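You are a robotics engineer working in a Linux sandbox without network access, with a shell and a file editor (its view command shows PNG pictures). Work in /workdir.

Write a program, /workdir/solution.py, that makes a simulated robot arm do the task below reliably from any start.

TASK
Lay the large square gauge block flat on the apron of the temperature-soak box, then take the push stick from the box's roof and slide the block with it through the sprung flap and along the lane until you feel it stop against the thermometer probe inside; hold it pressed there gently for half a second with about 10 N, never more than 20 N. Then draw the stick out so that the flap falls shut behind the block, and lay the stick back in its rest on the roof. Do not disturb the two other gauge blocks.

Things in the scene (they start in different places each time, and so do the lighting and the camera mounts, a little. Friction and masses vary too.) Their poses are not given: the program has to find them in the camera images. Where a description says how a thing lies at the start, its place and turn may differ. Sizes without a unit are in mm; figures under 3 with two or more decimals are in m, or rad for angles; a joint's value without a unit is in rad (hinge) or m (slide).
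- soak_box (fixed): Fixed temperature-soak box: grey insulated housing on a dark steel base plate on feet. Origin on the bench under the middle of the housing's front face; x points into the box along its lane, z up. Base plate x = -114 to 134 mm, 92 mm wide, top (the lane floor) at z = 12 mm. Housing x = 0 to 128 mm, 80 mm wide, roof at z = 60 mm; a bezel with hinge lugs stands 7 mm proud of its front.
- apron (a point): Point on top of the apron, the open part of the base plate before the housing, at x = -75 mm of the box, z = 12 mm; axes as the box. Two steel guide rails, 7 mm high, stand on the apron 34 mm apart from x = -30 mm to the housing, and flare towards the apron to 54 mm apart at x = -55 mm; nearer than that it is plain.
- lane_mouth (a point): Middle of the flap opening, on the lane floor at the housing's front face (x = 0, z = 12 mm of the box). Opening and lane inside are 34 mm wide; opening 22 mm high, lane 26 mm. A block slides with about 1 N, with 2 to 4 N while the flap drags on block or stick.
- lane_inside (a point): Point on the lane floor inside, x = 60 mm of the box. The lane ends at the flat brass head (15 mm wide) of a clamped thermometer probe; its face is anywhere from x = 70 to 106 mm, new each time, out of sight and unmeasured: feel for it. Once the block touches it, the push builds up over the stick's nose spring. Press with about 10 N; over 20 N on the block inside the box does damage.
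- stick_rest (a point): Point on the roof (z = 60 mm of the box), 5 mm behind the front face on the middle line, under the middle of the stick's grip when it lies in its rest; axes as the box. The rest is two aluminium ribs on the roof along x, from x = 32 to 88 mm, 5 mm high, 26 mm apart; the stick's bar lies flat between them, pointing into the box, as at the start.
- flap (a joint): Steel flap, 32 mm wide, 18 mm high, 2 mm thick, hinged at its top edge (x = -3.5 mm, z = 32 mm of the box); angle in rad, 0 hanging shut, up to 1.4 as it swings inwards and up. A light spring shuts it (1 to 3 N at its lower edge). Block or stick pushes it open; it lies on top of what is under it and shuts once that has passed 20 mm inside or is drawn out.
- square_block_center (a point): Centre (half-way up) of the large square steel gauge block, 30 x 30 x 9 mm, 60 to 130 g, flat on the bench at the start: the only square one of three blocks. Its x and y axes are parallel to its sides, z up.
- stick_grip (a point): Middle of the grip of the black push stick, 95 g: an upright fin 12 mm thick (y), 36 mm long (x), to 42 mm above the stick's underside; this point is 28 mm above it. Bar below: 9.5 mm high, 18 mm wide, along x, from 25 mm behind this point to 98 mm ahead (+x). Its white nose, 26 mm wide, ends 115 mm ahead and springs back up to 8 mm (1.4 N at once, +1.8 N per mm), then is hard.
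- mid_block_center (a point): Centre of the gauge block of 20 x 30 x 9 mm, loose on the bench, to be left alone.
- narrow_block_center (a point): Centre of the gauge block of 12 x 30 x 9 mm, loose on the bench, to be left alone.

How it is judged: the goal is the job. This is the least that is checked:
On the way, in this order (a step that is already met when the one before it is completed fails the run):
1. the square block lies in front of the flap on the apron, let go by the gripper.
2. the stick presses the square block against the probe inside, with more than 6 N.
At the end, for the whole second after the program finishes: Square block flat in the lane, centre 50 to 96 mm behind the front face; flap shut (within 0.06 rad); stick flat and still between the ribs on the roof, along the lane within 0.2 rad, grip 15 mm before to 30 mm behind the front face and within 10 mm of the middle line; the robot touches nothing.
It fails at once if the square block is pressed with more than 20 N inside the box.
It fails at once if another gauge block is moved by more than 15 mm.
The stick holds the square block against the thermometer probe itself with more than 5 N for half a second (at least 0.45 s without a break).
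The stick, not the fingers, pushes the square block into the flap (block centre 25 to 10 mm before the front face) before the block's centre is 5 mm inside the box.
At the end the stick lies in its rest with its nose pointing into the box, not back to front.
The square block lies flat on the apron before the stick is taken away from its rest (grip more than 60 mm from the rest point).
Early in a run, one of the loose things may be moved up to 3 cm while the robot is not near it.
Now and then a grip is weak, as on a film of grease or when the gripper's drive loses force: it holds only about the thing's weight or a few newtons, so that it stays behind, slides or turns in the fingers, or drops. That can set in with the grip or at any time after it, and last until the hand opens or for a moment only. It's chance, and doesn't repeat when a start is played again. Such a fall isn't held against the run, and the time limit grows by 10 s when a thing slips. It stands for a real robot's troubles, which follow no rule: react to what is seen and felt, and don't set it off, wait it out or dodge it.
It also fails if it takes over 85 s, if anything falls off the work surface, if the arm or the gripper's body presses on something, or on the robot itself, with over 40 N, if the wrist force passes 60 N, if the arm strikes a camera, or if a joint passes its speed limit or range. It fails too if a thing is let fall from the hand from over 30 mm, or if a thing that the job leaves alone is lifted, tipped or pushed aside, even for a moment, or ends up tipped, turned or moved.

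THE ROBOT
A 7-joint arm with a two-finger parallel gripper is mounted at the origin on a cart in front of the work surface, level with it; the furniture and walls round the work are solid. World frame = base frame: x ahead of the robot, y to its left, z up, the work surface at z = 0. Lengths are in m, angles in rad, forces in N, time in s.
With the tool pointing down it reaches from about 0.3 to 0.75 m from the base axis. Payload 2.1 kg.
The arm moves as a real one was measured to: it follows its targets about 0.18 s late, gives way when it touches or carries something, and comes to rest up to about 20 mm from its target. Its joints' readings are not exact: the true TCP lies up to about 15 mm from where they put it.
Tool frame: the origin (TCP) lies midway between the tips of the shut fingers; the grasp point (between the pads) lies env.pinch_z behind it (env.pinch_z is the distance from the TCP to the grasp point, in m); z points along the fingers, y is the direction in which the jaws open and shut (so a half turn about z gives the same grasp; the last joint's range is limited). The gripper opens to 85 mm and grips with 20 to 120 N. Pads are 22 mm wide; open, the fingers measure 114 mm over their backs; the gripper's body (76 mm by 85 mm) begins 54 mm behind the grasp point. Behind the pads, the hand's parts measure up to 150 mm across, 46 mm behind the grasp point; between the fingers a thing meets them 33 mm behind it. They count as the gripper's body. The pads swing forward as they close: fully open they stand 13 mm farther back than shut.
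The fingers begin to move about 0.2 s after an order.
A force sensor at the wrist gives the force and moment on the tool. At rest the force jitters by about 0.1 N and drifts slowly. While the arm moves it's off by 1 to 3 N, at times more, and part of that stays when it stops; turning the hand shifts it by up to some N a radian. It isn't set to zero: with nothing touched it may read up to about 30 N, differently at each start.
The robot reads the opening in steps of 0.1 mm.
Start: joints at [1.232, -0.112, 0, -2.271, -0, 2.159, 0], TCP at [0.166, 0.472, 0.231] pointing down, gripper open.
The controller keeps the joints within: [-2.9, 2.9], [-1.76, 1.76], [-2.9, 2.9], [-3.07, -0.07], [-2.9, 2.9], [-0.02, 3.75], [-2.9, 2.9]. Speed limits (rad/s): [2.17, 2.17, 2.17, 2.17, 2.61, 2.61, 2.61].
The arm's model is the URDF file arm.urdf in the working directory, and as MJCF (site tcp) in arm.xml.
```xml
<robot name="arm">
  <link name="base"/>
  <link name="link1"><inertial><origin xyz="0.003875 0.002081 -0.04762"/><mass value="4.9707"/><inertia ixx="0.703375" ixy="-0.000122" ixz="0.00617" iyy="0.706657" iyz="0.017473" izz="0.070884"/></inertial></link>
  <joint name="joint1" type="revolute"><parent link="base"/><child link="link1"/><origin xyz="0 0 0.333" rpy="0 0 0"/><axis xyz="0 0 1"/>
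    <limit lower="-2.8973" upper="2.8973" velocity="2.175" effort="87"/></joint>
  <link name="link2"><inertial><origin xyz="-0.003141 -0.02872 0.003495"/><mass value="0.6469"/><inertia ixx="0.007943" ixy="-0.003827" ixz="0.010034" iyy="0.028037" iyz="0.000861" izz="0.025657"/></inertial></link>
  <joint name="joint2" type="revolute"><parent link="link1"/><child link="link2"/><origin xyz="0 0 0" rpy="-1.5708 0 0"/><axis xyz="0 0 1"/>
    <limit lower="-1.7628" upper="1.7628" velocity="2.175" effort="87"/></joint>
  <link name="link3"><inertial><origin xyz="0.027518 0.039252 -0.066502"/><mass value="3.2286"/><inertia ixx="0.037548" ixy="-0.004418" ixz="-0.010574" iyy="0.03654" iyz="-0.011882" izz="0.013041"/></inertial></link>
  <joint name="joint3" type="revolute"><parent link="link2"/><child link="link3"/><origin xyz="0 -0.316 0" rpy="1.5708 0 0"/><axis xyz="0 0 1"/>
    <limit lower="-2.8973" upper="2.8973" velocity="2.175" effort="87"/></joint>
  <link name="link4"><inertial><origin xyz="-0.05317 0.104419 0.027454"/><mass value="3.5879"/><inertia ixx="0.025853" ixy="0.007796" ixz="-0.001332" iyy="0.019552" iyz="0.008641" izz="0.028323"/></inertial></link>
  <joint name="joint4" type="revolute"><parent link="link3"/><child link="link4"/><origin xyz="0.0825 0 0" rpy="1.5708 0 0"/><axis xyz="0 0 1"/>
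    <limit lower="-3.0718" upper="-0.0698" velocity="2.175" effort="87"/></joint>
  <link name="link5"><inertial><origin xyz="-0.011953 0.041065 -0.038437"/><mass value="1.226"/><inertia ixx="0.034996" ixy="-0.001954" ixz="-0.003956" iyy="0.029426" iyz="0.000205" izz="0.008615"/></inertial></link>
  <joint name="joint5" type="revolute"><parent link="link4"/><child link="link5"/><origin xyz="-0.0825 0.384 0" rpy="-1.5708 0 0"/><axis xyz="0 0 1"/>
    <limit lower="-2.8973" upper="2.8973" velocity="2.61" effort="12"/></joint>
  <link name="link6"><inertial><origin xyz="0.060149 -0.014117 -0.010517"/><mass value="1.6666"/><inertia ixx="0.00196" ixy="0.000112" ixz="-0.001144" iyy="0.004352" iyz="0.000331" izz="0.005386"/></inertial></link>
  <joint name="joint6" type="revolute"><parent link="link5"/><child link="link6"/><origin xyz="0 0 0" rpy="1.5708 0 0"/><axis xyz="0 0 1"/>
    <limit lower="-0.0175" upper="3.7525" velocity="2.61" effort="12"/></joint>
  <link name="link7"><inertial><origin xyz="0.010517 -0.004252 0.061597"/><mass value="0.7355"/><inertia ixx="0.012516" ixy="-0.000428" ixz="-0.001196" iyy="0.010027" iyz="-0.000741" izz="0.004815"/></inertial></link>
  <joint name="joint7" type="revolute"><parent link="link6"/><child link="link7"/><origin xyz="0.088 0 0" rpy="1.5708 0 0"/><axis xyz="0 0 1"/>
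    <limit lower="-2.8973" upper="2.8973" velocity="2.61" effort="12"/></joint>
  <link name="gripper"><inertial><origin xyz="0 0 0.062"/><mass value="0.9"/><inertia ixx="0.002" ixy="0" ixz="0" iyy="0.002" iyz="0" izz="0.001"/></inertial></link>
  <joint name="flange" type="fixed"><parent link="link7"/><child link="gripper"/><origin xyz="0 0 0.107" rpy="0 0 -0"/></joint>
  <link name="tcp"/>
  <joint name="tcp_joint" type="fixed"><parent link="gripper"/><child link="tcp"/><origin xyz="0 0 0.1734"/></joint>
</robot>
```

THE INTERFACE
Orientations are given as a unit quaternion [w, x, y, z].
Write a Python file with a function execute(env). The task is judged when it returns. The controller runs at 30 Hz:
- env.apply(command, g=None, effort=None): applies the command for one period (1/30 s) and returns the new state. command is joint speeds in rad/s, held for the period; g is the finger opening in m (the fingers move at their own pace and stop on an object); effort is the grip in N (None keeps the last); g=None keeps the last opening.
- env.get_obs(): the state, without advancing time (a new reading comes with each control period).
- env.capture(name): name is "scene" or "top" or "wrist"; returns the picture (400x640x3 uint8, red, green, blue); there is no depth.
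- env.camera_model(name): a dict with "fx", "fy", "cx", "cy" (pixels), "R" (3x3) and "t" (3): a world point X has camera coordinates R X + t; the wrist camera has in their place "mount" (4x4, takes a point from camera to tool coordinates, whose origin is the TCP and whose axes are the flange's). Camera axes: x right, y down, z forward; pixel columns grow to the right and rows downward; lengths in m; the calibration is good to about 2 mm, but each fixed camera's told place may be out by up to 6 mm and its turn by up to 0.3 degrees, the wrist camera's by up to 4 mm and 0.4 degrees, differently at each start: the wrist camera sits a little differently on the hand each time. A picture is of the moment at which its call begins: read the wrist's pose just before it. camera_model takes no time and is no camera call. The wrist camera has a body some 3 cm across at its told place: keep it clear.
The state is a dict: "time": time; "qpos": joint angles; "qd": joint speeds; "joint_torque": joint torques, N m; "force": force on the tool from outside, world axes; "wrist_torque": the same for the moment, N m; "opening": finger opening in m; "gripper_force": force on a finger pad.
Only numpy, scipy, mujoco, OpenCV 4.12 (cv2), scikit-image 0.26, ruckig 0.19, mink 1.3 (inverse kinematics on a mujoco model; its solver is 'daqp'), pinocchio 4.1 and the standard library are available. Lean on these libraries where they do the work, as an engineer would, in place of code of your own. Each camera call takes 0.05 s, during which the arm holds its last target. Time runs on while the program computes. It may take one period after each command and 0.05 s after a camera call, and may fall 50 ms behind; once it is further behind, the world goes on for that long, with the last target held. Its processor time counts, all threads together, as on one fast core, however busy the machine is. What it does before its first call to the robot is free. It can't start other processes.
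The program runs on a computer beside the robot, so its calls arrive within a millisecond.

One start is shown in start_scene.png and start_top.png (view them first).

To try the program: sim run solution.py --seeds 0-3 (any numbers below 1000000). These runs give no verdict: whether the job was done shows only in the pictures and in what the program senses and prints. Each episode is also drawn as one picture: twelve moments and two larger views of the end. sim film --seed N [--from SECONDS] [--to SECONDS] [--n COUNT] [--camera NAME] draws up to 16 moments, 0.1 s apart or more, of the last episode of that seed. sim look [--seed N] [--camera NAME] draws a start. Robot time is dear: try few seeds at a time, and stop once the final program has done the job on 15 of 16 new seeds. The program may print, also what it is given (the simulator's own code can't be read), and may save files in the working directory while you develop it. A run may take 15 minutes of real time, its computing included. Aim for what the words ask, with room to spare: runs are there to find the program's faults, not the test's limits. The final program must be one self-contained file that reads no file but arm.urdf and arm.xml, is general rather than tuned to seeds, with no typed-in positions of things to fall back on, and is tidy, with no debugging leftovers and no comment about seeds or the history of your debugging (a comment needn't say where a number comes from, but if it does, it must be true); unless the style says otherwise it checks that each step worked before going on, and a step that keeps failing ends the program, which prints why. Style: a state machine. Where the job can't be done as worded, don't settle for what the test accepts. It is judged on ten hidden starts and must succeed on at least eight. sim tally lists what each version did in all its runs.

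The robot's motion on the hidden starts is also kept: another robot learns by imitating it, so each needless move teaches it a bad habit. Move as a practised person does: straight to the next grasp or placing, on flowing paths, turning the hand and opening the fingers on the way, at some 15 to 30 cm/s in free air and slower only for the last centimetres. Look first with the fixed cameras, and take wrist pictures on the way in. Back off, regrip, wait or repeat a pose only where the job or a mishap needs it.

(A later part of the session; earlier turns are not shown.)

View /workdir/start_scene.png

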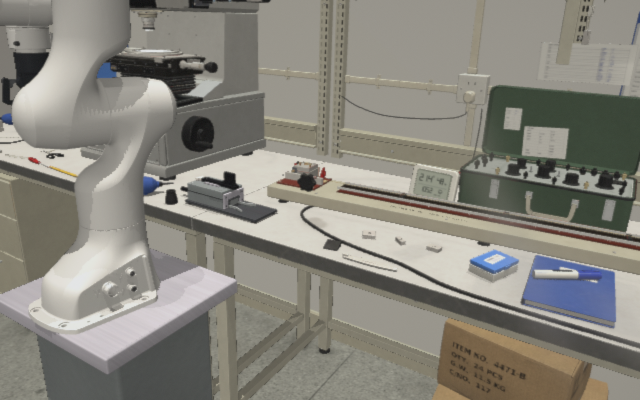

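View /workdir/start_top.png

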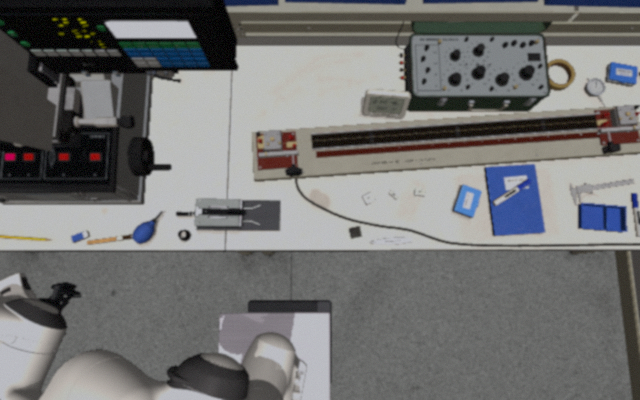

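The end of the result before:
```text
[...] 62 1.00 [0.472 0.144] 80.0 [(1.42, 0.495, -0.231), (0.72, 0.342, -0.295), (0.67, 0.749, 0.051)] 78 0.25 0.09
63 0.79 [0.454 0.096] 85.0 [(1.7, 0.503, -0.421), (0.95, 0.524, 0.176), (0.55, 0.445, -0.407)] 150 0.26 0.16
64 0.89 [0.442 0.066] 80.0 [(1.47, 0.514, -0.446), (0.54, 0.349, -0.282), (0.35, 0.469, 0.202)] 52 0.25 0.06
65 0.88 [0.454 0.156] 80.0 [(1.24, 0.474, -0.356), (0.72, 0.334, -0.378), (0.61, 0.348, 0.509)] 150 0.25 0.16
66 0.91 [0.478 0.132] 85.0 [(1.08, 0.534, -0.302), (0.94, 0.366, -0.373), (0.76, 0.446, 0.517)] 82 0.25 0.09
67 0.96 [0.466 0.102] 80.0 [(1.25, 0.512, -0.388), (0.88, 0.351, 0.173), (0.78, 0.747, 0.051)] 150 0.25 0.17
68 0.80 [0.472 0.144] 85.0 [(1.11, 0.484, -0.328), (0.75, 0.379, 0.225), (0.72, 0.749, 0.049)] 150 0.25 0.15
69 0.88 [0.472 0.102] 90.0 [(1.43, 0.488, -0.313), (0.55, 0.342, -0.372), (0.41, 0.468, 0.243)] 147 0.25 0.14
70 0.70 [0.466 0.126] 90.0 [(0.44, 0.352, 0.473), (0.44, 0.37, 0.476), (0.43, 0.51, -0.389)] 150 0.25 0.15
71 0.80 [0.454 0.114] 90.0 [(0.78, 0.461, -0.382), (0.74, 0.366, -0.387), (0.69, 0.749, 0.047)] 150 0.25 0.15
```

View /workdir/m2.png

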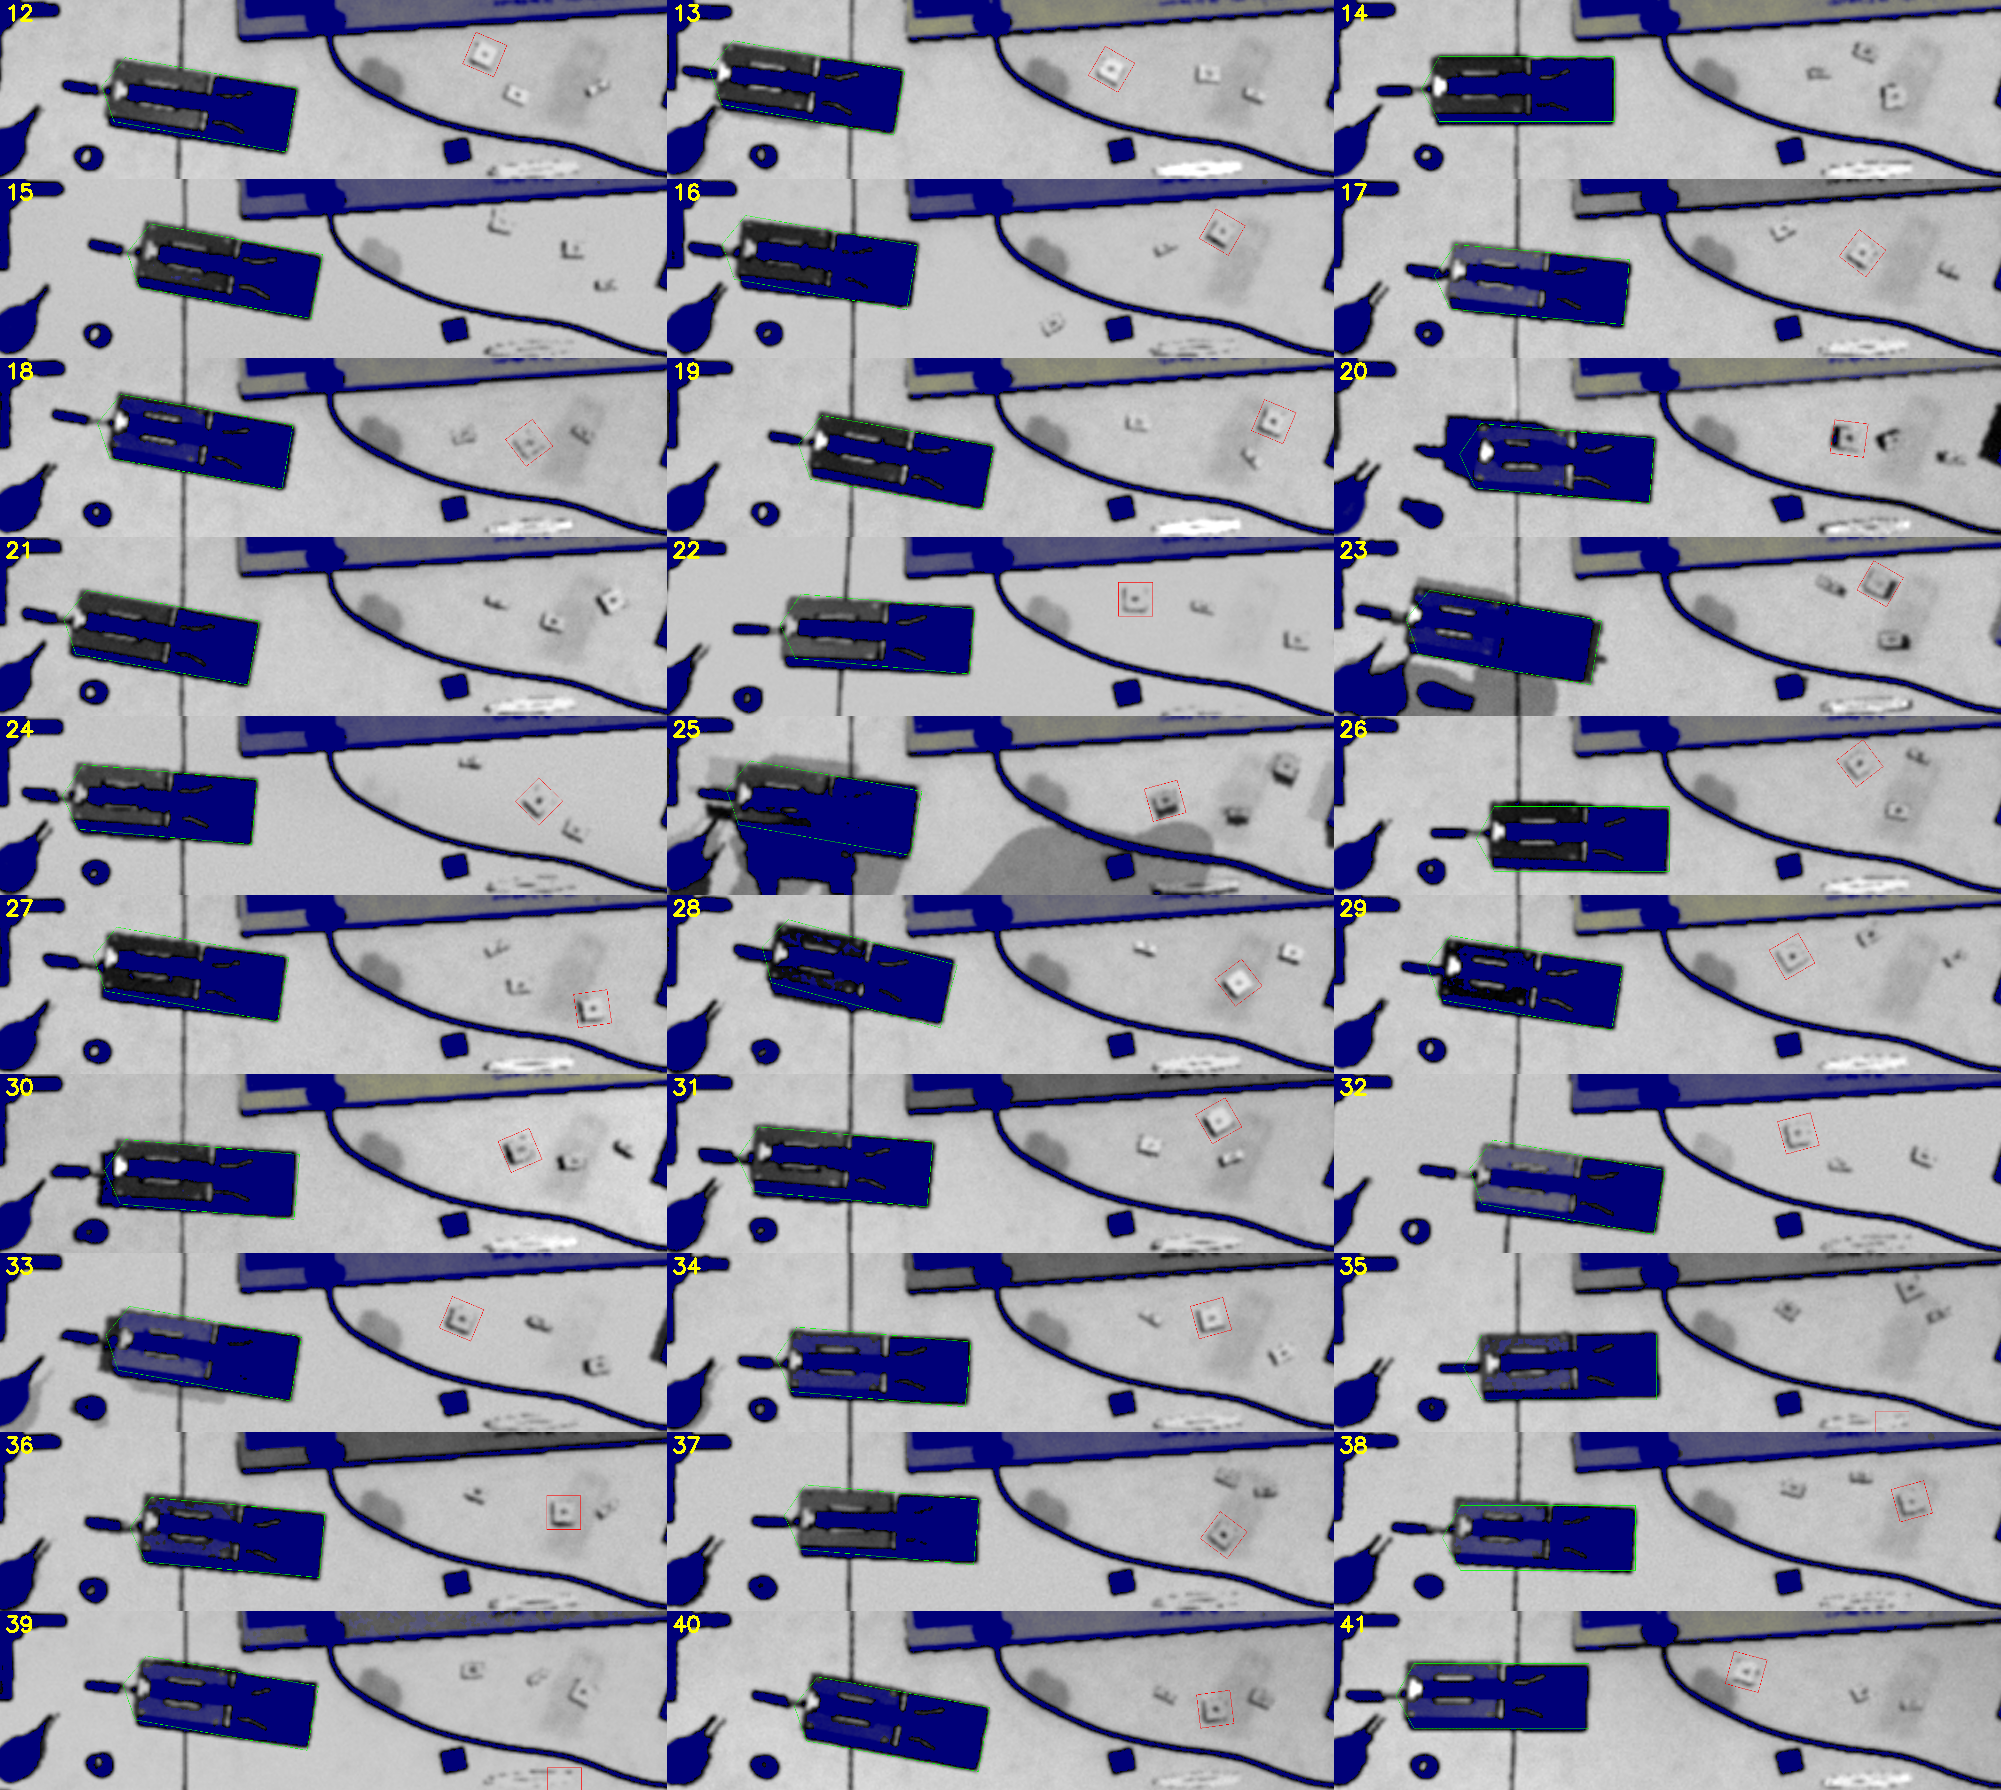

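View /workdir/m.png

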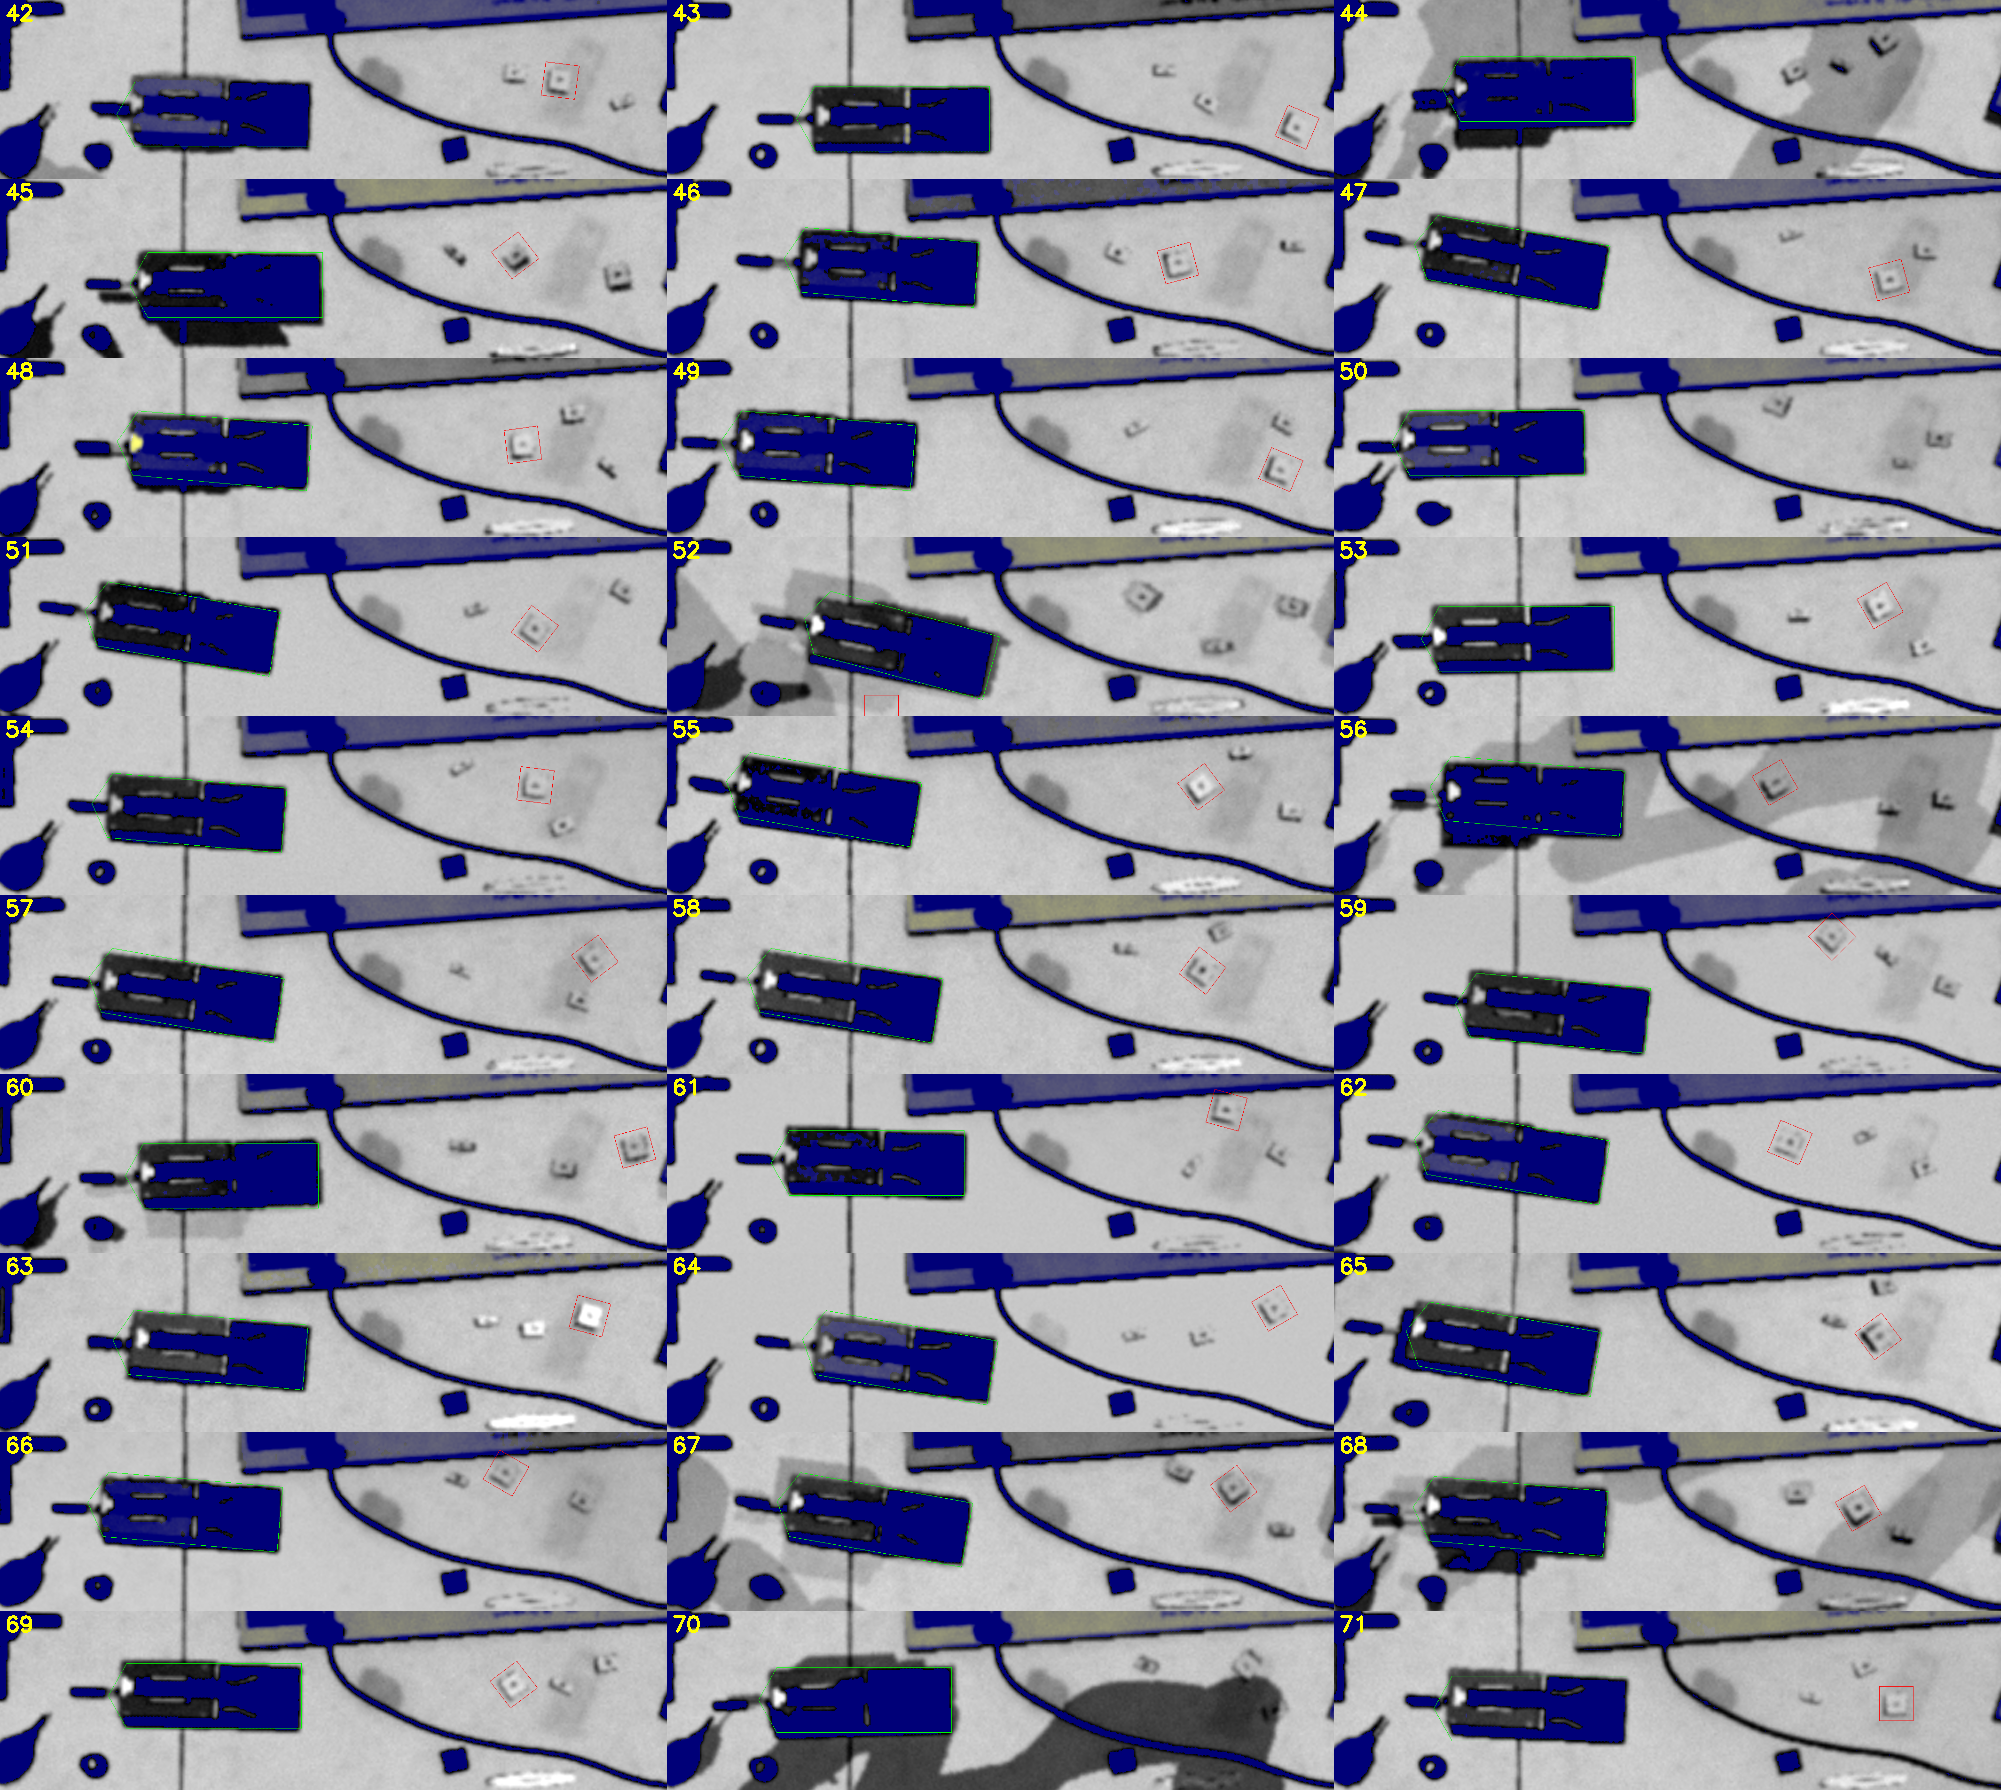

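```bash
cd /workdir; cat > tfeat.py <<'E'
import sys,time,pickle,glob,os
src=open('ttop.py').read().split("out=[]")[0]; exec(src)
if not os.path.exists('d/tops.pkl'):
    D=[]
    for s in range(72):
        img=cv2.imread(f'looks/top_{s}.png')[...,::-1].copy(); cam=cam_for(img); D.append((img,cam.pose))
    pickle.dump(D,open('d/tops.pkl','wb'))
D=pickle.load(open('d/tops.pkl','rb'))
man={14:(.455,-.38),15:(.532,-.298),21:(.502,-.454),35:(.542,-.403),39:(.477,-.412),44:(.525,-.40),45:(.456,-.461),50:(.535,-.265),52:(.512,-.29),70:(.52,-.39)}
if not os.path.exists('d/truth.pkl'):
    pickle.dump([man.get(s) or tuple(find_blocks(BenchMap(i,Camera(c['top'],P),.009))[0][1]) for s,(i,P) in enumerate(D)],open('d/truth.pkl','wb'))
G=pickle.load(open('d/truth.pkl','rb')); mar=[]
for s,(i,P) in enumerate(D):
    F=find_blocks(BenchMap(i,Camera(c['top'],P),.009)); ok=[norm(f[1]-G[s])<.018 for f in F]
    g=[f for f,k in zip(F,ok) if k]; b=[f for f,k in zip(F,ok) if not k]
    m=(g[0][0] if g else -9)-b[0][0]; mar.append(m)
    if m<.35: print(s,len(F),np.round(G[s],3),'good',[np.round(np.r_[x[0],x[1],x[3:]],2).tolist() for x in g[:1]],'bad',[np.round(np.r_[x[0],x[1],x[3:]],2).tolist() for x in b[:2]])
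print(np.median(mar),(np.array(mar)<0).sum())
E
python tfeat.py >/dev/null; python - <<'E'
s=open('src/b_top.py').read()
a=s.index("    spot = blur(shade, 2.6)"); b=s.index("    grid = np.indices((27")
s=s[:a]+'''    soft = blur(shade, 0.7)
    around = [np.roll(soft, np.rint([4.4 * np.cos(a), 4.4 * np.sin(a)]).astype(int), (0, 1))
              for a in np.arange(12) * np.pi / 6]
    spot = np.sort(around, axis=0)[2] / soft - 1
    roomy = bench.in_reach & (cv2.blur(free, (5, 5)) > 0.9) & (cv2.blur(free, (25, 25)) > 0.5)
'''+s[b:]
s=s.replace("peaks(spot * roomy, 2, 0.006)[:150]","peaks(spot * roomy, 2, 0.015)[:60]")
s=s.replace("""        merit = np.log(as_other / as_square) - 0.5 * np.log(as_square)
        found.append((merit, bench.place(cell + shifts[shift]), shapes[shape][1]))""","""        merit = (0.7 * np.log(as_other / as_square) - 0.8 * np.log(as_square) + 2 * np.log(weight.mean())
                 + 0.5 * np.log(min(spot[cell[1], cell[0]], 0.08) / 0.08))
        found.append((merit, bench.place(cell + shifts[shift]), shapes[shape][1],as_square,as_other,weight.mean(),spot[cell[1], cell[0]],*fit[shape,[0,3,4],shift]))""")
open('src/b_top.py','w').write(s)
E
python tfeat.py
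```

```text
6 49 [0.448 0.525] good [[0.2, 0.45, 0.52, 0.27, 0.42, 0.82, 0.02, 1.0, -0.0, -0.03]] bad [[1.77, 0.5, -0.35, 0.17, 0.3, 1.0, 0.07, 0.99, -0.01, -0.08], [0.71, 0.52, -0.42, 0.25, 0.14, 1.0, 0.11, 0.99, -0.03, -0.08]]
15 47 [ 0.532 -0.298] good [[0.63, 0.53, -0.3, 0.31, 0.32, 0.98, 0.04, 0.99, -0.0, -0.03]] bad [[0.68, 0.35, -0.28, 0.29, 0.24, 0.91, 0.17, 0.98, -0.01, -0.22], [0.67, 0.44, -0.43, 0.31, 0.21, 1.0, 0.21, 0.99, -0.02, -0.27]]
20 60 [ 0.479 -0.314] good [[0.76, 0.48, -0.31, 0.37, 0.48, 0.89, 0.22, 0.97, -0.04, -0.17]] bad [[1.0, 0.45, -0.45, 0.24, 0.2, 1.0, 0.31, 0.96, -0.04, -0.38], [0.5, 0.48, -0.36, 0.4, 0.29, 1.0, 0.31, 0.95, -0.07, -0.38]]
23 60 [0.446 0.525] good [] bad [[0.69, 0.44, -0.4, 0.31, 0.22, 1.0, 0.19, 0.94, -0.08, -0.33], [0.61, 0.52, -0.3, 0.29, 0.17, 1.0, 0.23, 0.98, -0.04, -0.32]]
25 60 [0.506 0.356] good [] bad [[1.24, 0.47, -0.29, 0.29, 0.42, 1.0, 0.13, 0.97, -0.1, -0.05], [0.72, 0.52, -0.46, 0.43, 0.46, 1.0, 0.09, 0.93, -0.01, -0.04]]
30 60 [ 0.484 -0.322] good [[0.56, 0.48, -0.32, 0.49, 0.47, 1.0, 0.09, 0.98, -0.0, -0.11]] bad [[0.41, 0.46, -0.38, 0.35, 0.19, 1.0, 0.3, 0.97, -0.06, -0.36], [0.37, 0.24, -0.62, 0.51, 0.47, 1.0, 0.06, 0.68, -0.01, -0.07]]
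36 59 [ 0.478 -0.385] good [[1.23, 0.48, -0.38, 0.25, 0.31, 1.0, 0.13, 0.95, 0.02, -0.12]] bad [[1.0, 0.47, -0.44, 0.23, 0.18, 1.0, 0.19, 0.97, -0.02, -0.25], [0.71, 0.35, -0.28, 0.23, 0.18, 0.85, 0.13, 0.99, -0.01, -0.21]]
44 60 [ 0.525 -0.4  ] good [] bad [[0.89, 0.54, -0.37, 0.29, 0.46, 0.81, 0.14, 0.88, -0.0, -0.13], [0.54, 0.48, -0.23, 0.44, 0.38, 1.0, 0.19, 0.97, -0.04, -0.27]]
45 60 [ 0.456 -0.461] good [[0.95, 0.46, -0.46, 0.35, 0.42, 1.0, 0.17, 0.95, -0.02, -0.17]] bad [[0.98, 0.48, -0.32, 0.32, 0.34, 1.0, 0.12, 0.98, -0.07, -0.13], [0.61, 0.48, -0.33, 0.35, 0.25, 1.0, 0.23, 0.97, -0.1, -0.27]]
50 60 [ 0.535 -0.265] good [] bad [[1.18, 0.53, -0.21, 0.24, 0.3, 0.94, 0.09, 0.96, -0.05, -0.08], [0.62, 0.34, -0.28, 0.35, 0.44, 0.87, 0.06, 0.98, -0.0, -0.08]]
52 60 [ 0.512 -0.29 ] good [[0.2, 0.51, -0.28, 0.54, 0.36, 1.0, 0.09, 0.96, -0.04, -0.19]] bad [[0.8, 0.51, -0.26, 0.45, 0.57, 1.0, 0.16, 0.94, -0.0, -0.13], [0.68, 0.37, 0.23, 0.35, 0.3, 1.0, 0.07, 0.85, -0.13, -0.16]]
60 60 [0.384 0.202] good [] bad [[1.71, 0.49, -0.49, 0.19, 0.33, 1.0, 0.09, 0.99, -0.05, -0.06], [0.66, 0.45, -0.4, 0.37, 0.3, 1.0, 0.11, 0.95, -0.06, -0.19]]
70 60 [ 0.52 -0.39] good [[0.24, 0.51, -0.39, 0.63, 0.72, 1.0, 0.05, 0.9, 0.04, -0.09]] bad [[0.77, 0.45, -0.45, 0.36, 0.34, 1.0, 0.11, 0.84, -0.08, -0.17], [0.48, 0.39, 0.16, 0.54, 0.54, 0.99, 0.09, 0.81, -0.04, -0.18]]
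71 60 [ 0.342 -0.298] good [] bad [[0.46, 0.5, -0.33, 0.45, 0.35, 1.0, 0.1, 0.97, -0.02, -0.14], [0.38, 0.45, -0.37, 0.52, 0.42, 1.0, 0.11, 0.97, -0.03, -0.16]]
0.9027999763676122 12
```

```bash
cd /workdir; python - <<'E'
import pickle
G=pickle.load(open('d/truth.pkl','rb'))
for k,v in {6:(.497,-.345),23:(.526,-.359),25:(.472,-.291),44:(.54,-.37),50:(.53,-.21),52:(.51,-.26),60:(.488,-.485),71:(.461,-.382)}.items(): G[k]=v
pickle.dump(G,open('d/truth.pkl','wb'))
s=open('src/b_top.py').read()
s=s.replace("0.7 * np.log(as_other / as_square) - 0.8 * np.log(as_square)","1.2 * np.log(as_other / as_square) - 0.8 * np.log(as_square)").replace("0.08) / 0.08))","0.06) / 0.06) - 4 * max(0, -0.16 - fit[shape, 4, shift]))").replace("fit[:, 4] > -0.03","fit[:, 4] > -0.02")
open('src/b_top.py','w').write(s)
E
python tfeat.py; cp src/b_top.py /tmp/b1.py;  python - <<'E'
s=open('src/b_top.py').read()
s=s.replace("""inside(abs(s * a - half - 1.2 * MM) - 1.2 * MM) * inside(across - 1 * MM)
""","""inside(abs(s * a - half - out) - 1.2 * MM) * inside(across - out) for out in (1.2 * MM, 5 * MM)
""").replace("np.eye(9)","np.eye(13)")
open('src/b_top.py','w').write(s)
E
python tfeat.py
```

```text
15 47 [ 0.532 -0.298] good [[0.79, 0.53, -0.3, 0.31, 0.32, 0.98, 0.04, 0.99, -0.0, -0.03]] bad [[1.05, 0.34, -0.39, 0.33, 0.56, 0.87, 0.04, 0.98, 0.02, -0.04], [0.49, 0.35, -0.36, 0.5, 0.59, 0.97, 0.04, 0.98, -0.01, -0.06]]
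30 60 [ 0.484 -0.322] good [[0.55, 0.48, -0.32, 0.49, 0.47, 1.0, 0.09, 0.98, -0.0, -0.11]] bad [[0.45, 0.24, -0.62, 0.51, 0.47, 1.0, 0.06, 0.68, -0.01, -0.07], [0.43, 0.28, -0.23, 0.64, 0.7, 1.0, 0.06, 0.67, -0.0, -0.05]]
42 42 [ 0.478 -0.379] good [[1.39, 0.48, -0.38, 0.24, 0.3, 1.0, 0.12, 0.95, 0.03, -0.09]] bad [[1.05, 0.49, -0.32, 0.26, 0.28, 1.0, 0.05, 0.98, -0.01, -0.04], [0.55, 0.34, -0.28, 0.34, 0.35, 0.83, 0.1, 0.97, -0.01, -0.15]]
45 60 [ 0.456 -0.461] good [[1.02, 0.46, -0.46, 0.35, 0.42, 1.0, 0.17, 0.95, -0.02, -0.17]] bad [[1.02, 0.48, -0.32, 0.32, 0.34, 1.0, 0.12, 0.98, -0.07, -0.13], [0.4, 0.47, -0.44, 0.68, 0.74, 1.0, 0.07, 0.95, -0.0, -0.06]]
52 60 [ 0.51 -0.26] good [[0.91, 0.51, -0.26, 0.45, 0.57, 1.0, 0.16, 0.94, -0.0, -0.13]] bad [[0.68, 0.49, -0.46, 0.45, 0.47, 1.0, 0.06, 0.96, -0.04, -0.09], [0.66, 0.37, 0.23, 0.35, 0.3, 1.0, 0.07, 0.85, -0.13, -0.16]]
70 60 [ 0.52 -0.39] good [[0.46, 0.51, -0.39, 0.63, 0.72, 1.0, 0.05, 0.9, 0.04, -0.09]] bad [[0.68, 0.45, -0.45, 0.36, 0.34, 1.0, 0.11, 0.84, -0.08, -0.17], [0.49, 0.35, -0.28, 0.55, 0.59, 0.97, 0.12, 0.91, 0.07, -0.16]]
71 60 [ 0.461 -0.382] good [] bad [[0.35, 0.52, 0.15, 0.64, 0.65, 1.0, 0.09, 0.91, 0.03, -0.16], [0.34, 0.5, -0.33, 0.45, 0.35, 1.0, 0.1, 0.97, -0.02, -0.14]]
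1.2251632175427942 3
3 48 [ 0.487 -0.378] good [[1.41, 0.49, -0.38, 0.16, 0.16, 1.0, 0.18, 0.94, 0.05, -0.17]] bad [[1.27, 0.34, -0.28, 0.28, 0.43, 0.88, 0.07, 1.01, -0.01, -0.07], [0.36, 0.45, 0.53, 0.22, 0.17, 0.84, 0.04, 1.0, -0.03, -0.09]]
4 50 [ 0.499 -0.237] good [[1.46, 0.5, -0.24, 0.18, 0.2, 1.0, 0.14, 1.0, -0.02, -0.13]] bad [[2.5, 0.35, -0.39, 0.11, 0.23, 0.91, 0.06, 1.0, -0.0, -0.07], [1.68, 0.35, -0.28, 0.15, 0.2, 0.9, 0.09, 1.0, -0.01, -0.14]]
5 50 [ 0.488 -0.457] good [[1.31, 0.49, -0.46, 0.19, 0.19, 1.0, 0.18, 0.99, -0.02, -0.17]] bad [[1.85, 0.35, -0.4, 0.2, 0.37, 0.9, 0.06, 1.0, -0.01, -0.06], [1.04, 0.35, -0.28, 0.18, 0.18, 0.88, 0.13, 0.99, -0.0, -0.18]]
6 49 [ 0.497 -0.345] good [[1.83, 0.5, -0.35, 0.12, 0.13, 1.0, 0.07, 1.0, -0.01, -0.09]] bad [[2.55, 0.35, -0.4, 0.12, 0.28, 0.93, 0.06, 0.99, 0.0, -0.07], [1.8, 0.34, -0.38, 0.21, 0.4, 0.88, 0.07, 0.98, 0.0, -0.06]]
8 60 [ 0.452 -0.377] good [[1.48, 0.45, -0.38, 0.14, 0.12, 1.0, 0.15, 0.98, -0.01, -0.16]] bad [[2.13, 0.35, -0.4, 0.15, 0.34, 0.91, 0.04, 0.99, 0.0, -0.03], [1.85, 0.35, -0.28, 0.14, 0.22, 0.91, 0.11, 1.0, -0.02, -0.16]]
15 47 [ 0.532 -0.298] good [[0.27, 0.53, -0.3, 0.29, 0.19, 0.98, 0.04, 0.99, -0.01, -0.03]] bad [[1.94, 0.34, -0.39, 0.15, 0.31, 0.87, 0.04, 0.99, 0.0, -0.03], [1.29, 0.35, -0.32, 0.27, 0.37, 0.94, 0.06, 0.97, -0.0, -0.06]]
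16 50 [ 0.518 -0.372] good [[1.15, 0.52, -0.37, 0.14, 0.1, 1.0, 0.11, 0.98, 0.01, -0.11]] bad [[2.07, 0.45, 0.51, 0.1, 0.16, 0.87, 0.04, 1.0, -0.02, -0.08], [1.54, 0.35, -0.38, 0.21, 0.35, 0.87, 0.06, 0.98, 0.01, -0.06]]
20 60 [ 0.479 -0.314] good [[0.26, 0.48, -0.32, 0.26, 0.21, 0.89, 0.22, 0.97, -0.02, -0.23]] bad [[0.71, 0.37, -0.38, 0.38, 0.47, 0.88, 0.05, 0.95, 0.04, -0.07], [0.67, 0.37, -0.36, 0.43, 0.5, 0.94, 0.05, 0.98, -0.01, -0.08]]
21 60 [ 0.502 -0.454] good [[0.95, 0.5, -0.46, 0.18, 0.13, 1.0, 0.17, 0.97, 0.04, -0.17]] bad [[1.01, 0.34, -0.35, 0.31, 0.43, 0.85, 0.09, 0.94, 0.07, -0.11], [0.95, 0.35, -0.4, 0.27, 0.37, 0.92, 0.03, 1.01, 0.02, -0.06]]
22 46 [ 0.504 -0.249] good [[1.75, 0.5, -0.25, 0.15, 0.19, 1.0, 0.16, 1.0, -0.01, -0.17]] bad [[1.66, 0.33, -0.4, 0.17, 0.28, 0.94, 0.04, 0.98, 0.01, -0.06], [1.35, 0.35, -0.4, 0.18, 0.35, 0.91, 0.02, 1.0, -0.0, -0.02]]
23 60 [ 0.526 -0.359] good [[0.27, 0.53, -0.36, 0.23, 0.12, 1.0, 0.05, 0.97, -0.03, -0.04]] bad [[2.23, 0.54, -0.35, 0.15, 0.32, 0.94, 0.06, 0.97, -0.01, -0.08], [0.49, 0.44, -0.36, 0.54, 0.54, 1.0, 0.08, 0.96, -0.05, -0.13]]
25 60 [ 0.472 -0.291] good [[1.08, 0.47, -0.29, 0.25, 0.24, 1.0, 0.13, 0.98, -0.09, -0.1]] bad [[0.76, 0.52, -0.47, 0.29, 0.25, 1.0, 0.09, 0.93, -0.01, -0.06], [0.51, 0.45, 0.52, 0.18, 0.14, 0.84, 0.04, 0.98, -0.03, -0.09]]
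27 60 [ 0.432 -0.425] good [[1.18, 0.43, -0.43, 0.17, 0.14, 1.0, 0.17, 0.97, 0.04, -0.18]] bad [[1.14, 0.45, 0.52, 0.16, 0.19, 0.87, 0.04, 1.0, -0.03, -0.09], [0.54, 0.53, 0.26, 0.32, 0.31, 0.91, 0.06, 0.94, -0.15, -0.2]]
30 60 [ 0.484 -0.322] good [[0.58, 0.48, -0.32, 0.22, 0.13, 1.0, 0.09, 0.99, -0.02, -0.12]] bad [[0.63, 0.34, -0.31, 0.34, 0.42, 0.81, 0.05, 0.95, 0.07, -0.09], [0.52, 0.31, 0.45, 0.3, 0.33, 0.79, 0.05, 0.69, -0.03, -0.05]]
31 60 [ 0.527 -0.367] good [[1.13, 0.53, -0.37, 0.12, 0.07, 1.0, 0.08, 0.96, 0.07, -0.08]] bad [[2.1, 0.38, 0.18, 0.1, 0.22, 0.97, 0.02, 0.99, 0.03, -0.02], [0.49, 0.36, -0.31, 0.34, 0.36, 1.0, 0.03, 0.98, 0.03, -0.05]]
32 45 [ 0.507 -0.243] good [[1.18, 0.51, -0.24, 0.18, 0.16, 1.0, 0.1, 1.0, -0.02, -0.11]] bad [[2.16, 0.34, -0.39, 0.16, 0.35, 0.91, 0.05, 0.99, 0.0, -0.06], [1.4, 0.34, -0.28, 0.21, 0.28, 0.91, 0.07, 1.0, -0.02, -0.11]]
33 47 [ 0.499 -0.239] good [[1.3, 0.5, -0.24, 0.18, 0.18, 1.0, 0.17, 1.0, -0.03, -0.18]] bad [[1.32, 0.35, -0.4, 0.23, 0.35, 0.91, 0.04, 0.99, -0.01, -0.06], [0.78, 0.34, -0.38, 0.29, 0.35, 0.87, 0.04, 0.99, -0.0, -0.06]]
34 60 [ 0.501 -0.357] good [[1.95, 0.5, -0.36, 0.11, 0.12, 1.0, 0.12, 0.97, 0.04, -0.13]] bad [[2.18, 0.35, -0.28, 0.15, 0.32, 0.91, 0.12, 1.0, -0.02, -0.17], [0.96, 0.34, -0.38, 0.29, 0.41, 0.86, 0.05, 0.98, 0.02, -0.06]]
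35 60 [ 0.542 -0.403] good [[0.7, 0.54, -0.4, 0.26, 0.2, 0.96, 0.15, 0.95, -0.05, -0.13]] bad [[3.19, 0.35, -0.4, 0.08, 0.26, 0.93, 0.06, 0.99, -0.01, -0.07], [0.52, 0.35, -0.28, 0.47, 0.44, 1.0, 0.09, 0.9, 0.08, -0.12]]
36 59 [ 0.478 -0.385] good [[0.82, 0.48, -0.38, 0.22, 0.16, 1.0, 0.13, 0.96, 0.01, -0.13]] bad [[1.51, 0.35, -0.4, 0.23, 0.37, 0.91, 0.07, 0.98, 0.01, -0.1], [0.41, 0.35, -0.28, 0.22, 0.17, 0.85, 0.13, 0.99, -0.02, -0.21]]
37 48 [ 0.447 -0.374] good [[1.62, 0.45, -0.38, 0.14, 0.17, 1.0, 0.22, 0.95, -0.01, -0.2]] bad [[2.12, 0.35, -0.28, 0.13, 0.23, 0.93, 0.08, 1.0, -0.02, -0.16], [2.01, 0.45, 0.53, 0.1, 0.19, 0.86, 0.04, 1.0, -0.02, -0.08]]
38 51 [ 0.494 -0.404] good [[1.01, 0.49, -0.4, 0.2, 0.16, 1.0, 0.08, 0.95, 0.01, -0.08]] bad [[1.61, 0.35, -0.28, 0.22, 0.4, 0.88, 0.06, 1.0, -0.02, -0.09], [0.88, 0.37, -0.36, 0.3, 0.45, 0.92, 0.03, 1.0, -0.02, -0.02]]
39 48 [ 0.477 -0.412] good [[1.51, 0.48, -0.41, 0.17, 0.19, 1.0, 0.13, 0.96, 0.01, -0.12]] bad [[1.68, 0.35, -0.38, 0.14, 0.34, 0.87, 0.02, 0.99, 0.01, -0.02], [1.16, 0.45, 0.51, 0.15, 0.17, 0.87, 0.04, 1.0, -0.02, -0.08]]
40 54 [ 0.453 -0.363] good [[1.33, 0.45, -0.36, 0.21, 0.23, 1.0, 0.17, 0.94, -0.01, -0.15]] bad [[1.38, 0.35, -0.27, 0.27, 0.43, 0.91, 0.07, 0.99, -0.01, -0.09], [0.39, 0.46, -0.42, 0.45, 0.36, 1.0, 0.09, 0.93, -0.04, -0.13]]
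41 60 [ 0.506 -0.169] good [[1.12, 0.51, -0.17, 0.23, 0.22, 1.0, 0.13, 0.97, 0.03, -0.14]] bad [[1.34, 0.34, -0.38, 0.27, 0.43, 0.89, 0.07, 0.97, 0.05, -0.12], [0.62, 0.34, -0.35, 0.3, 0.37, 0.86, 0.03, 0.95, 0.07, -0.06]]
42 42 [ 0.478 -0.379] good [[0.68, 0.48, -0.38, 0.22, 0.14, 1.0, 0.12, 0.96, 0.03, -0.1]] bad [[0.81, 0.45, 0.52, 0.19, 0.19, 0.87, 0.04, 0.99, -0.02, -0.09], [0.62, 0.35, -0.38, 0.37, 0.41, 0.87, 0.07, 0.97, 0.0, -0.09]]
43 60 [ 0.412 -0.478] good [[1.65, 0.41, -0.48, 0.15, 0.17, 1.0, 0.13, 0.99, 0.01, -0.14]] bad [[1.9, 0.34, -0.38, 0.17, 0.37, 0.88, 0.04, 0.99, 0.03, -0.07], [1.82, 0.35, -0.4, 0.1, 0.18, 0.92, 0.02, 1.0, 0.01, -0.03]]
44 60 [ 0.54 -0.37] good [[0.37, 0.54, -0.37, 0.29, 0.24, 0.81, 0.14, 0.88, -0.0, -0.13]] bad [[1.49, 0.35, -0.39, 0.22, 0.33, 0.89, 0.08, 1.0, 0.01, -0.11], [1.2, 0.34, -0.37, 0.27, 0.37, 0.89, 0.07, 0.96, 0.05, -0.12]]
46 48 [ 0.473 -0.31 ] good [[1.77, 0.47, -0.31, 0.17, 0.23, 1.0, 0.11, 0.99, 0.0, -0.12]] bad [[1.44, 0.45, 0.52, 0.13, 0.17, 0.86, 0.04, 1.0, -0.03, -0.08], [0.99, 0.35, -0.32, 0.3, 0.4, 0.94, 0.04, 0.98, -0.0, -0.02]]
48 60 [ 0.469 -0.327] good [[0.95, 0.47, -0.33, 0.23, 0.19, 1.0, 0.08, 0.99, 0.03, -0.09]] bad [[0.64, 0.35, -0.4, 0.31, 0.39, 0.89, 0.03, 0.99, 0.02, -0.06], [0.54, 0.53, 0.16, 0.41, 0.38, 0.96, 0.06, 0.96, 0.01, -0.16]]
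50 60 [ 0.53 -0.21] good [[0.69, 0.53, -0.21, 0.23, 0.17, 0.94, 0.09, 0.97, -0.06, -0.08]] bad [[1.36, 0.34, -0.28, 0.23, 0.34, 0.87, 0.06, 0.99, -0.01, -0.08], [0.85, 0.35, -0.38, 0.29, 0.33, 0.87, 0.06, 0.98, 0.04, -0.11]]
51 50 [ 0.462 -0.344] good [[1.68, 0.46, -0.34, 0.14, 0.14, 1.0, 0.14, 0.99, -0.02, -0.15]] bad [[1.81, 0.35, -0.39, 0.16, 0.35, 0.88, 0.03, 0.99, 0.01, -0.04], [1.35, 0.35, -0.28, 0.19, 0.25, 0.94, 0.12, 1.0, -0.02, -0.2]]
52 60 [ 0.51 -0.26] good [[0.7, 0.51, -0.26, 0.36, 0.33, 1.0, 0.16, 0.96, -0.02, -0.13]] bad [[0.81, 0.49, -0.49, 0.37, 0.37, 1.0, 0.11, 0.96, -0.04, -0.16], [0.69, 0.49, -0.46, 0.4, 0.39, 1.0, 0.06, 0.96, -0.04, -0.1]]
54 50 [ 0.495 -0.345] good [[1.3, 0.5, -0.34, 0.2, 0.21, 1.0, 0.11, 0.97, 0.01, -0.11]] bad [[2.68, 0.35, -0.38, 0.11, 0.31, 0.91, 0.04, 0.98, 0.01, -0.04], [2.1, 0.45, 0.51, 0.1, 0.2, 0.87, 0.03, 1.0, -0.02, -0.08]]
55 51 [ 0.493 -0.342] good [[1.82, 0.49, -0.34, 0.11, 0.12, 1.0, 0.13, 0.98, 0.07, -0.15]] bad [[1.7, 0.38, 0.18, 0.17, 0.36, 1.0, 0.02, 1.0, 0.01, -0.02], [0.41, 0.35, -0.28, 0.39, 0.37, 0.87, 0.1, 1.0, -0.02, -0.14]]
56 60 [ 0.498 -0.21 ] good [[0.94, 0.5, -0.21, 0.27, 0.25, 1.0, 0.1, 0.91, 0.0, -0.11]] bad [[0.71, 0.34, -0.36, 0.35, 0.39, 0.86, 0.08, 0.84, 0.09, -0.08], [0.54, 0.27, -0.19, 0.51, 0.56, 1.0, 0.05, 0.67, 0.01, -0.04]]
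57 49 [ 0.502 -0.429] good [[1.73, 0.5, -0.43, 0.17, 0.21, 1.0, 0.1, 0.96, 0.0, -0.11]] bad [[1.63, 0.35, -0.28, 0.21, 0.31, 0.93, 0.08, 1.01, -0.03, -0.14], [1.58, 0.35, -0.4, 0.21, 0.4, 0.91, 0.04, 1.0, -0.0, -0.05]]
58 60 [ 0.486 -0.344] good [[1.16, 0.49, -0.34, 0.19, 0.22, 1.0, 0.23, 0.99, -0.02, -0.23]] bad [[1.71, 0.35, -0.27, 0.21, 0.35, 0.94, 0.08, 1.02, -0.03, -0.09], [0.51, 0.37, -0.35, 0.49, 0.54, 0.95, 0.05, 1.0, -0.01, -0.07]]
59 56 [ 0.533 -0.292] good [[0.76, 0.53, -0.29, 0.24, 0.19, 0.96, 0.11, 0.99, -0.03, -0.09]] bad [[2.29, 0.35, -0.4, 0.13, 0.34, 0.92, 0.03, 1.0, 0.0, -0.03], [1.85, 0.45, 0.53, 0.13, 0.24, 0.85, 0.04, 1.0, -0.01, -0.07]]
61 47 [ 0.542 -0.378] good [[1.39, 0.54, -0.38, 0.15, 0.17, 0.92, 0.16, 0.96, 0.02, -0.17]] bad [[3.42, 0.35, -0.4, 0.07, 0.23, 0.93, 0.05, 0.99, 0.0, -0.05], [2.3, 0.45, 0.53, 0.09, 0.23, 0.87, 0.03, 1.0, -0.01, -0.06]]
62 44 [ 0.496 -0.231] good [[1.81, 0.5, -0.23, 0.15, 0.18, 1.0, 0.15, 1.0, -0.02, -0.15]] bad [[3.48, 0.45, 0.53, 0.06, 0.29, 0.91, 0.03, 1.0, -0.01, -0.06], [1.17, 0.35, -0.39, 0.17, 0.24, 0.9, 0.03, 0.99, 0.0, -0.02]]
64 47 [ 0.515 -0.447] good [[1.59, 0.52, -0.45, 0.15, 0.16, 1.0, 0.12, 1.0, -0.01, -0.12]] bad [[2.41, 0.35, -0.4, 0.13, 0.3, 0.9, 0.05, 1.0, -0.0, -0.05], [1.69, 0.35, -0.28, 0.14, 0.18, 0.88, 0.1, 1.0, -0.01, -0.14]]
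66 46 [ 0.535 -0.302] good [[1.03, 0.54, -0.3, 0.21, 0.2, 0.92, 0.12, 0.96, -0.02, -0.1]] bad [[2.87, 0.34, -0.37, 0.09, 0.27, 0.91, 0.04, 0.97, 0.03, -0.05], [2.45, 0.35, -0.39, 0.1, 0.26, 0.93, 0.02, 0.99, -0.0, -0.03]]
67 60 [ 0.513 -0.389] good [[0.82, 0.51, -0.39, 0.23, 0.17, 1.0, 0.11, 0.95, -0.03, -0.09]] bad [[1.18, 0.35, -0.39, 0.31, 0.44, 0.91, 0.1, 0.98, 0.01, -0.13], [0.77, 0.36, -0.31, 0.42, 0.44, 1.0, 0.06, 0.97, 0.03, -0.1]]
69 60 [ 0.488 -0.313] good [[1.81, 0.49, -0.31, 0.15, 0.2, 1.0, 0.14, 0.99, 0.04, -0.16]] bad [[1.64, 0.45, 0.53, 0.13, 0.19, 0.87, 0.04, 1.0, -0.03, -0.08], [0.84, 0.54, 0.16, 0.4, 0.46, 1.0, 0.05, 0.9, 0.07, -0.13]]
70 60 [ 0.52 -0.39] good [[0.93, 0.51, -0.39, 0.38, 0.47, 1.0, 0.05, 0.91, 0.03, -0.09]] bad [[0.72, 0.44, -0.44, 0.34, 0.3, 1.0, 0.07, 0.78, -0.08, -0.07], [0.7, 0.51, -0.41, 0.44, 0.46, 1.0, 0.07, 0.88, 0.05, -0.03]]
71 60 [ 0.461 -0.382] good [] bad [[1.25, 0.34, -0.28, 0.31, 0.43, 0.96, 0.11, 0.94, 0.04, -0.15], [0.41, 0.52, 0.15, 0.51, 0.49, 1.0, 0.09, 0.92, 0.03, -0.18]]
0.015462635228413624 36
```

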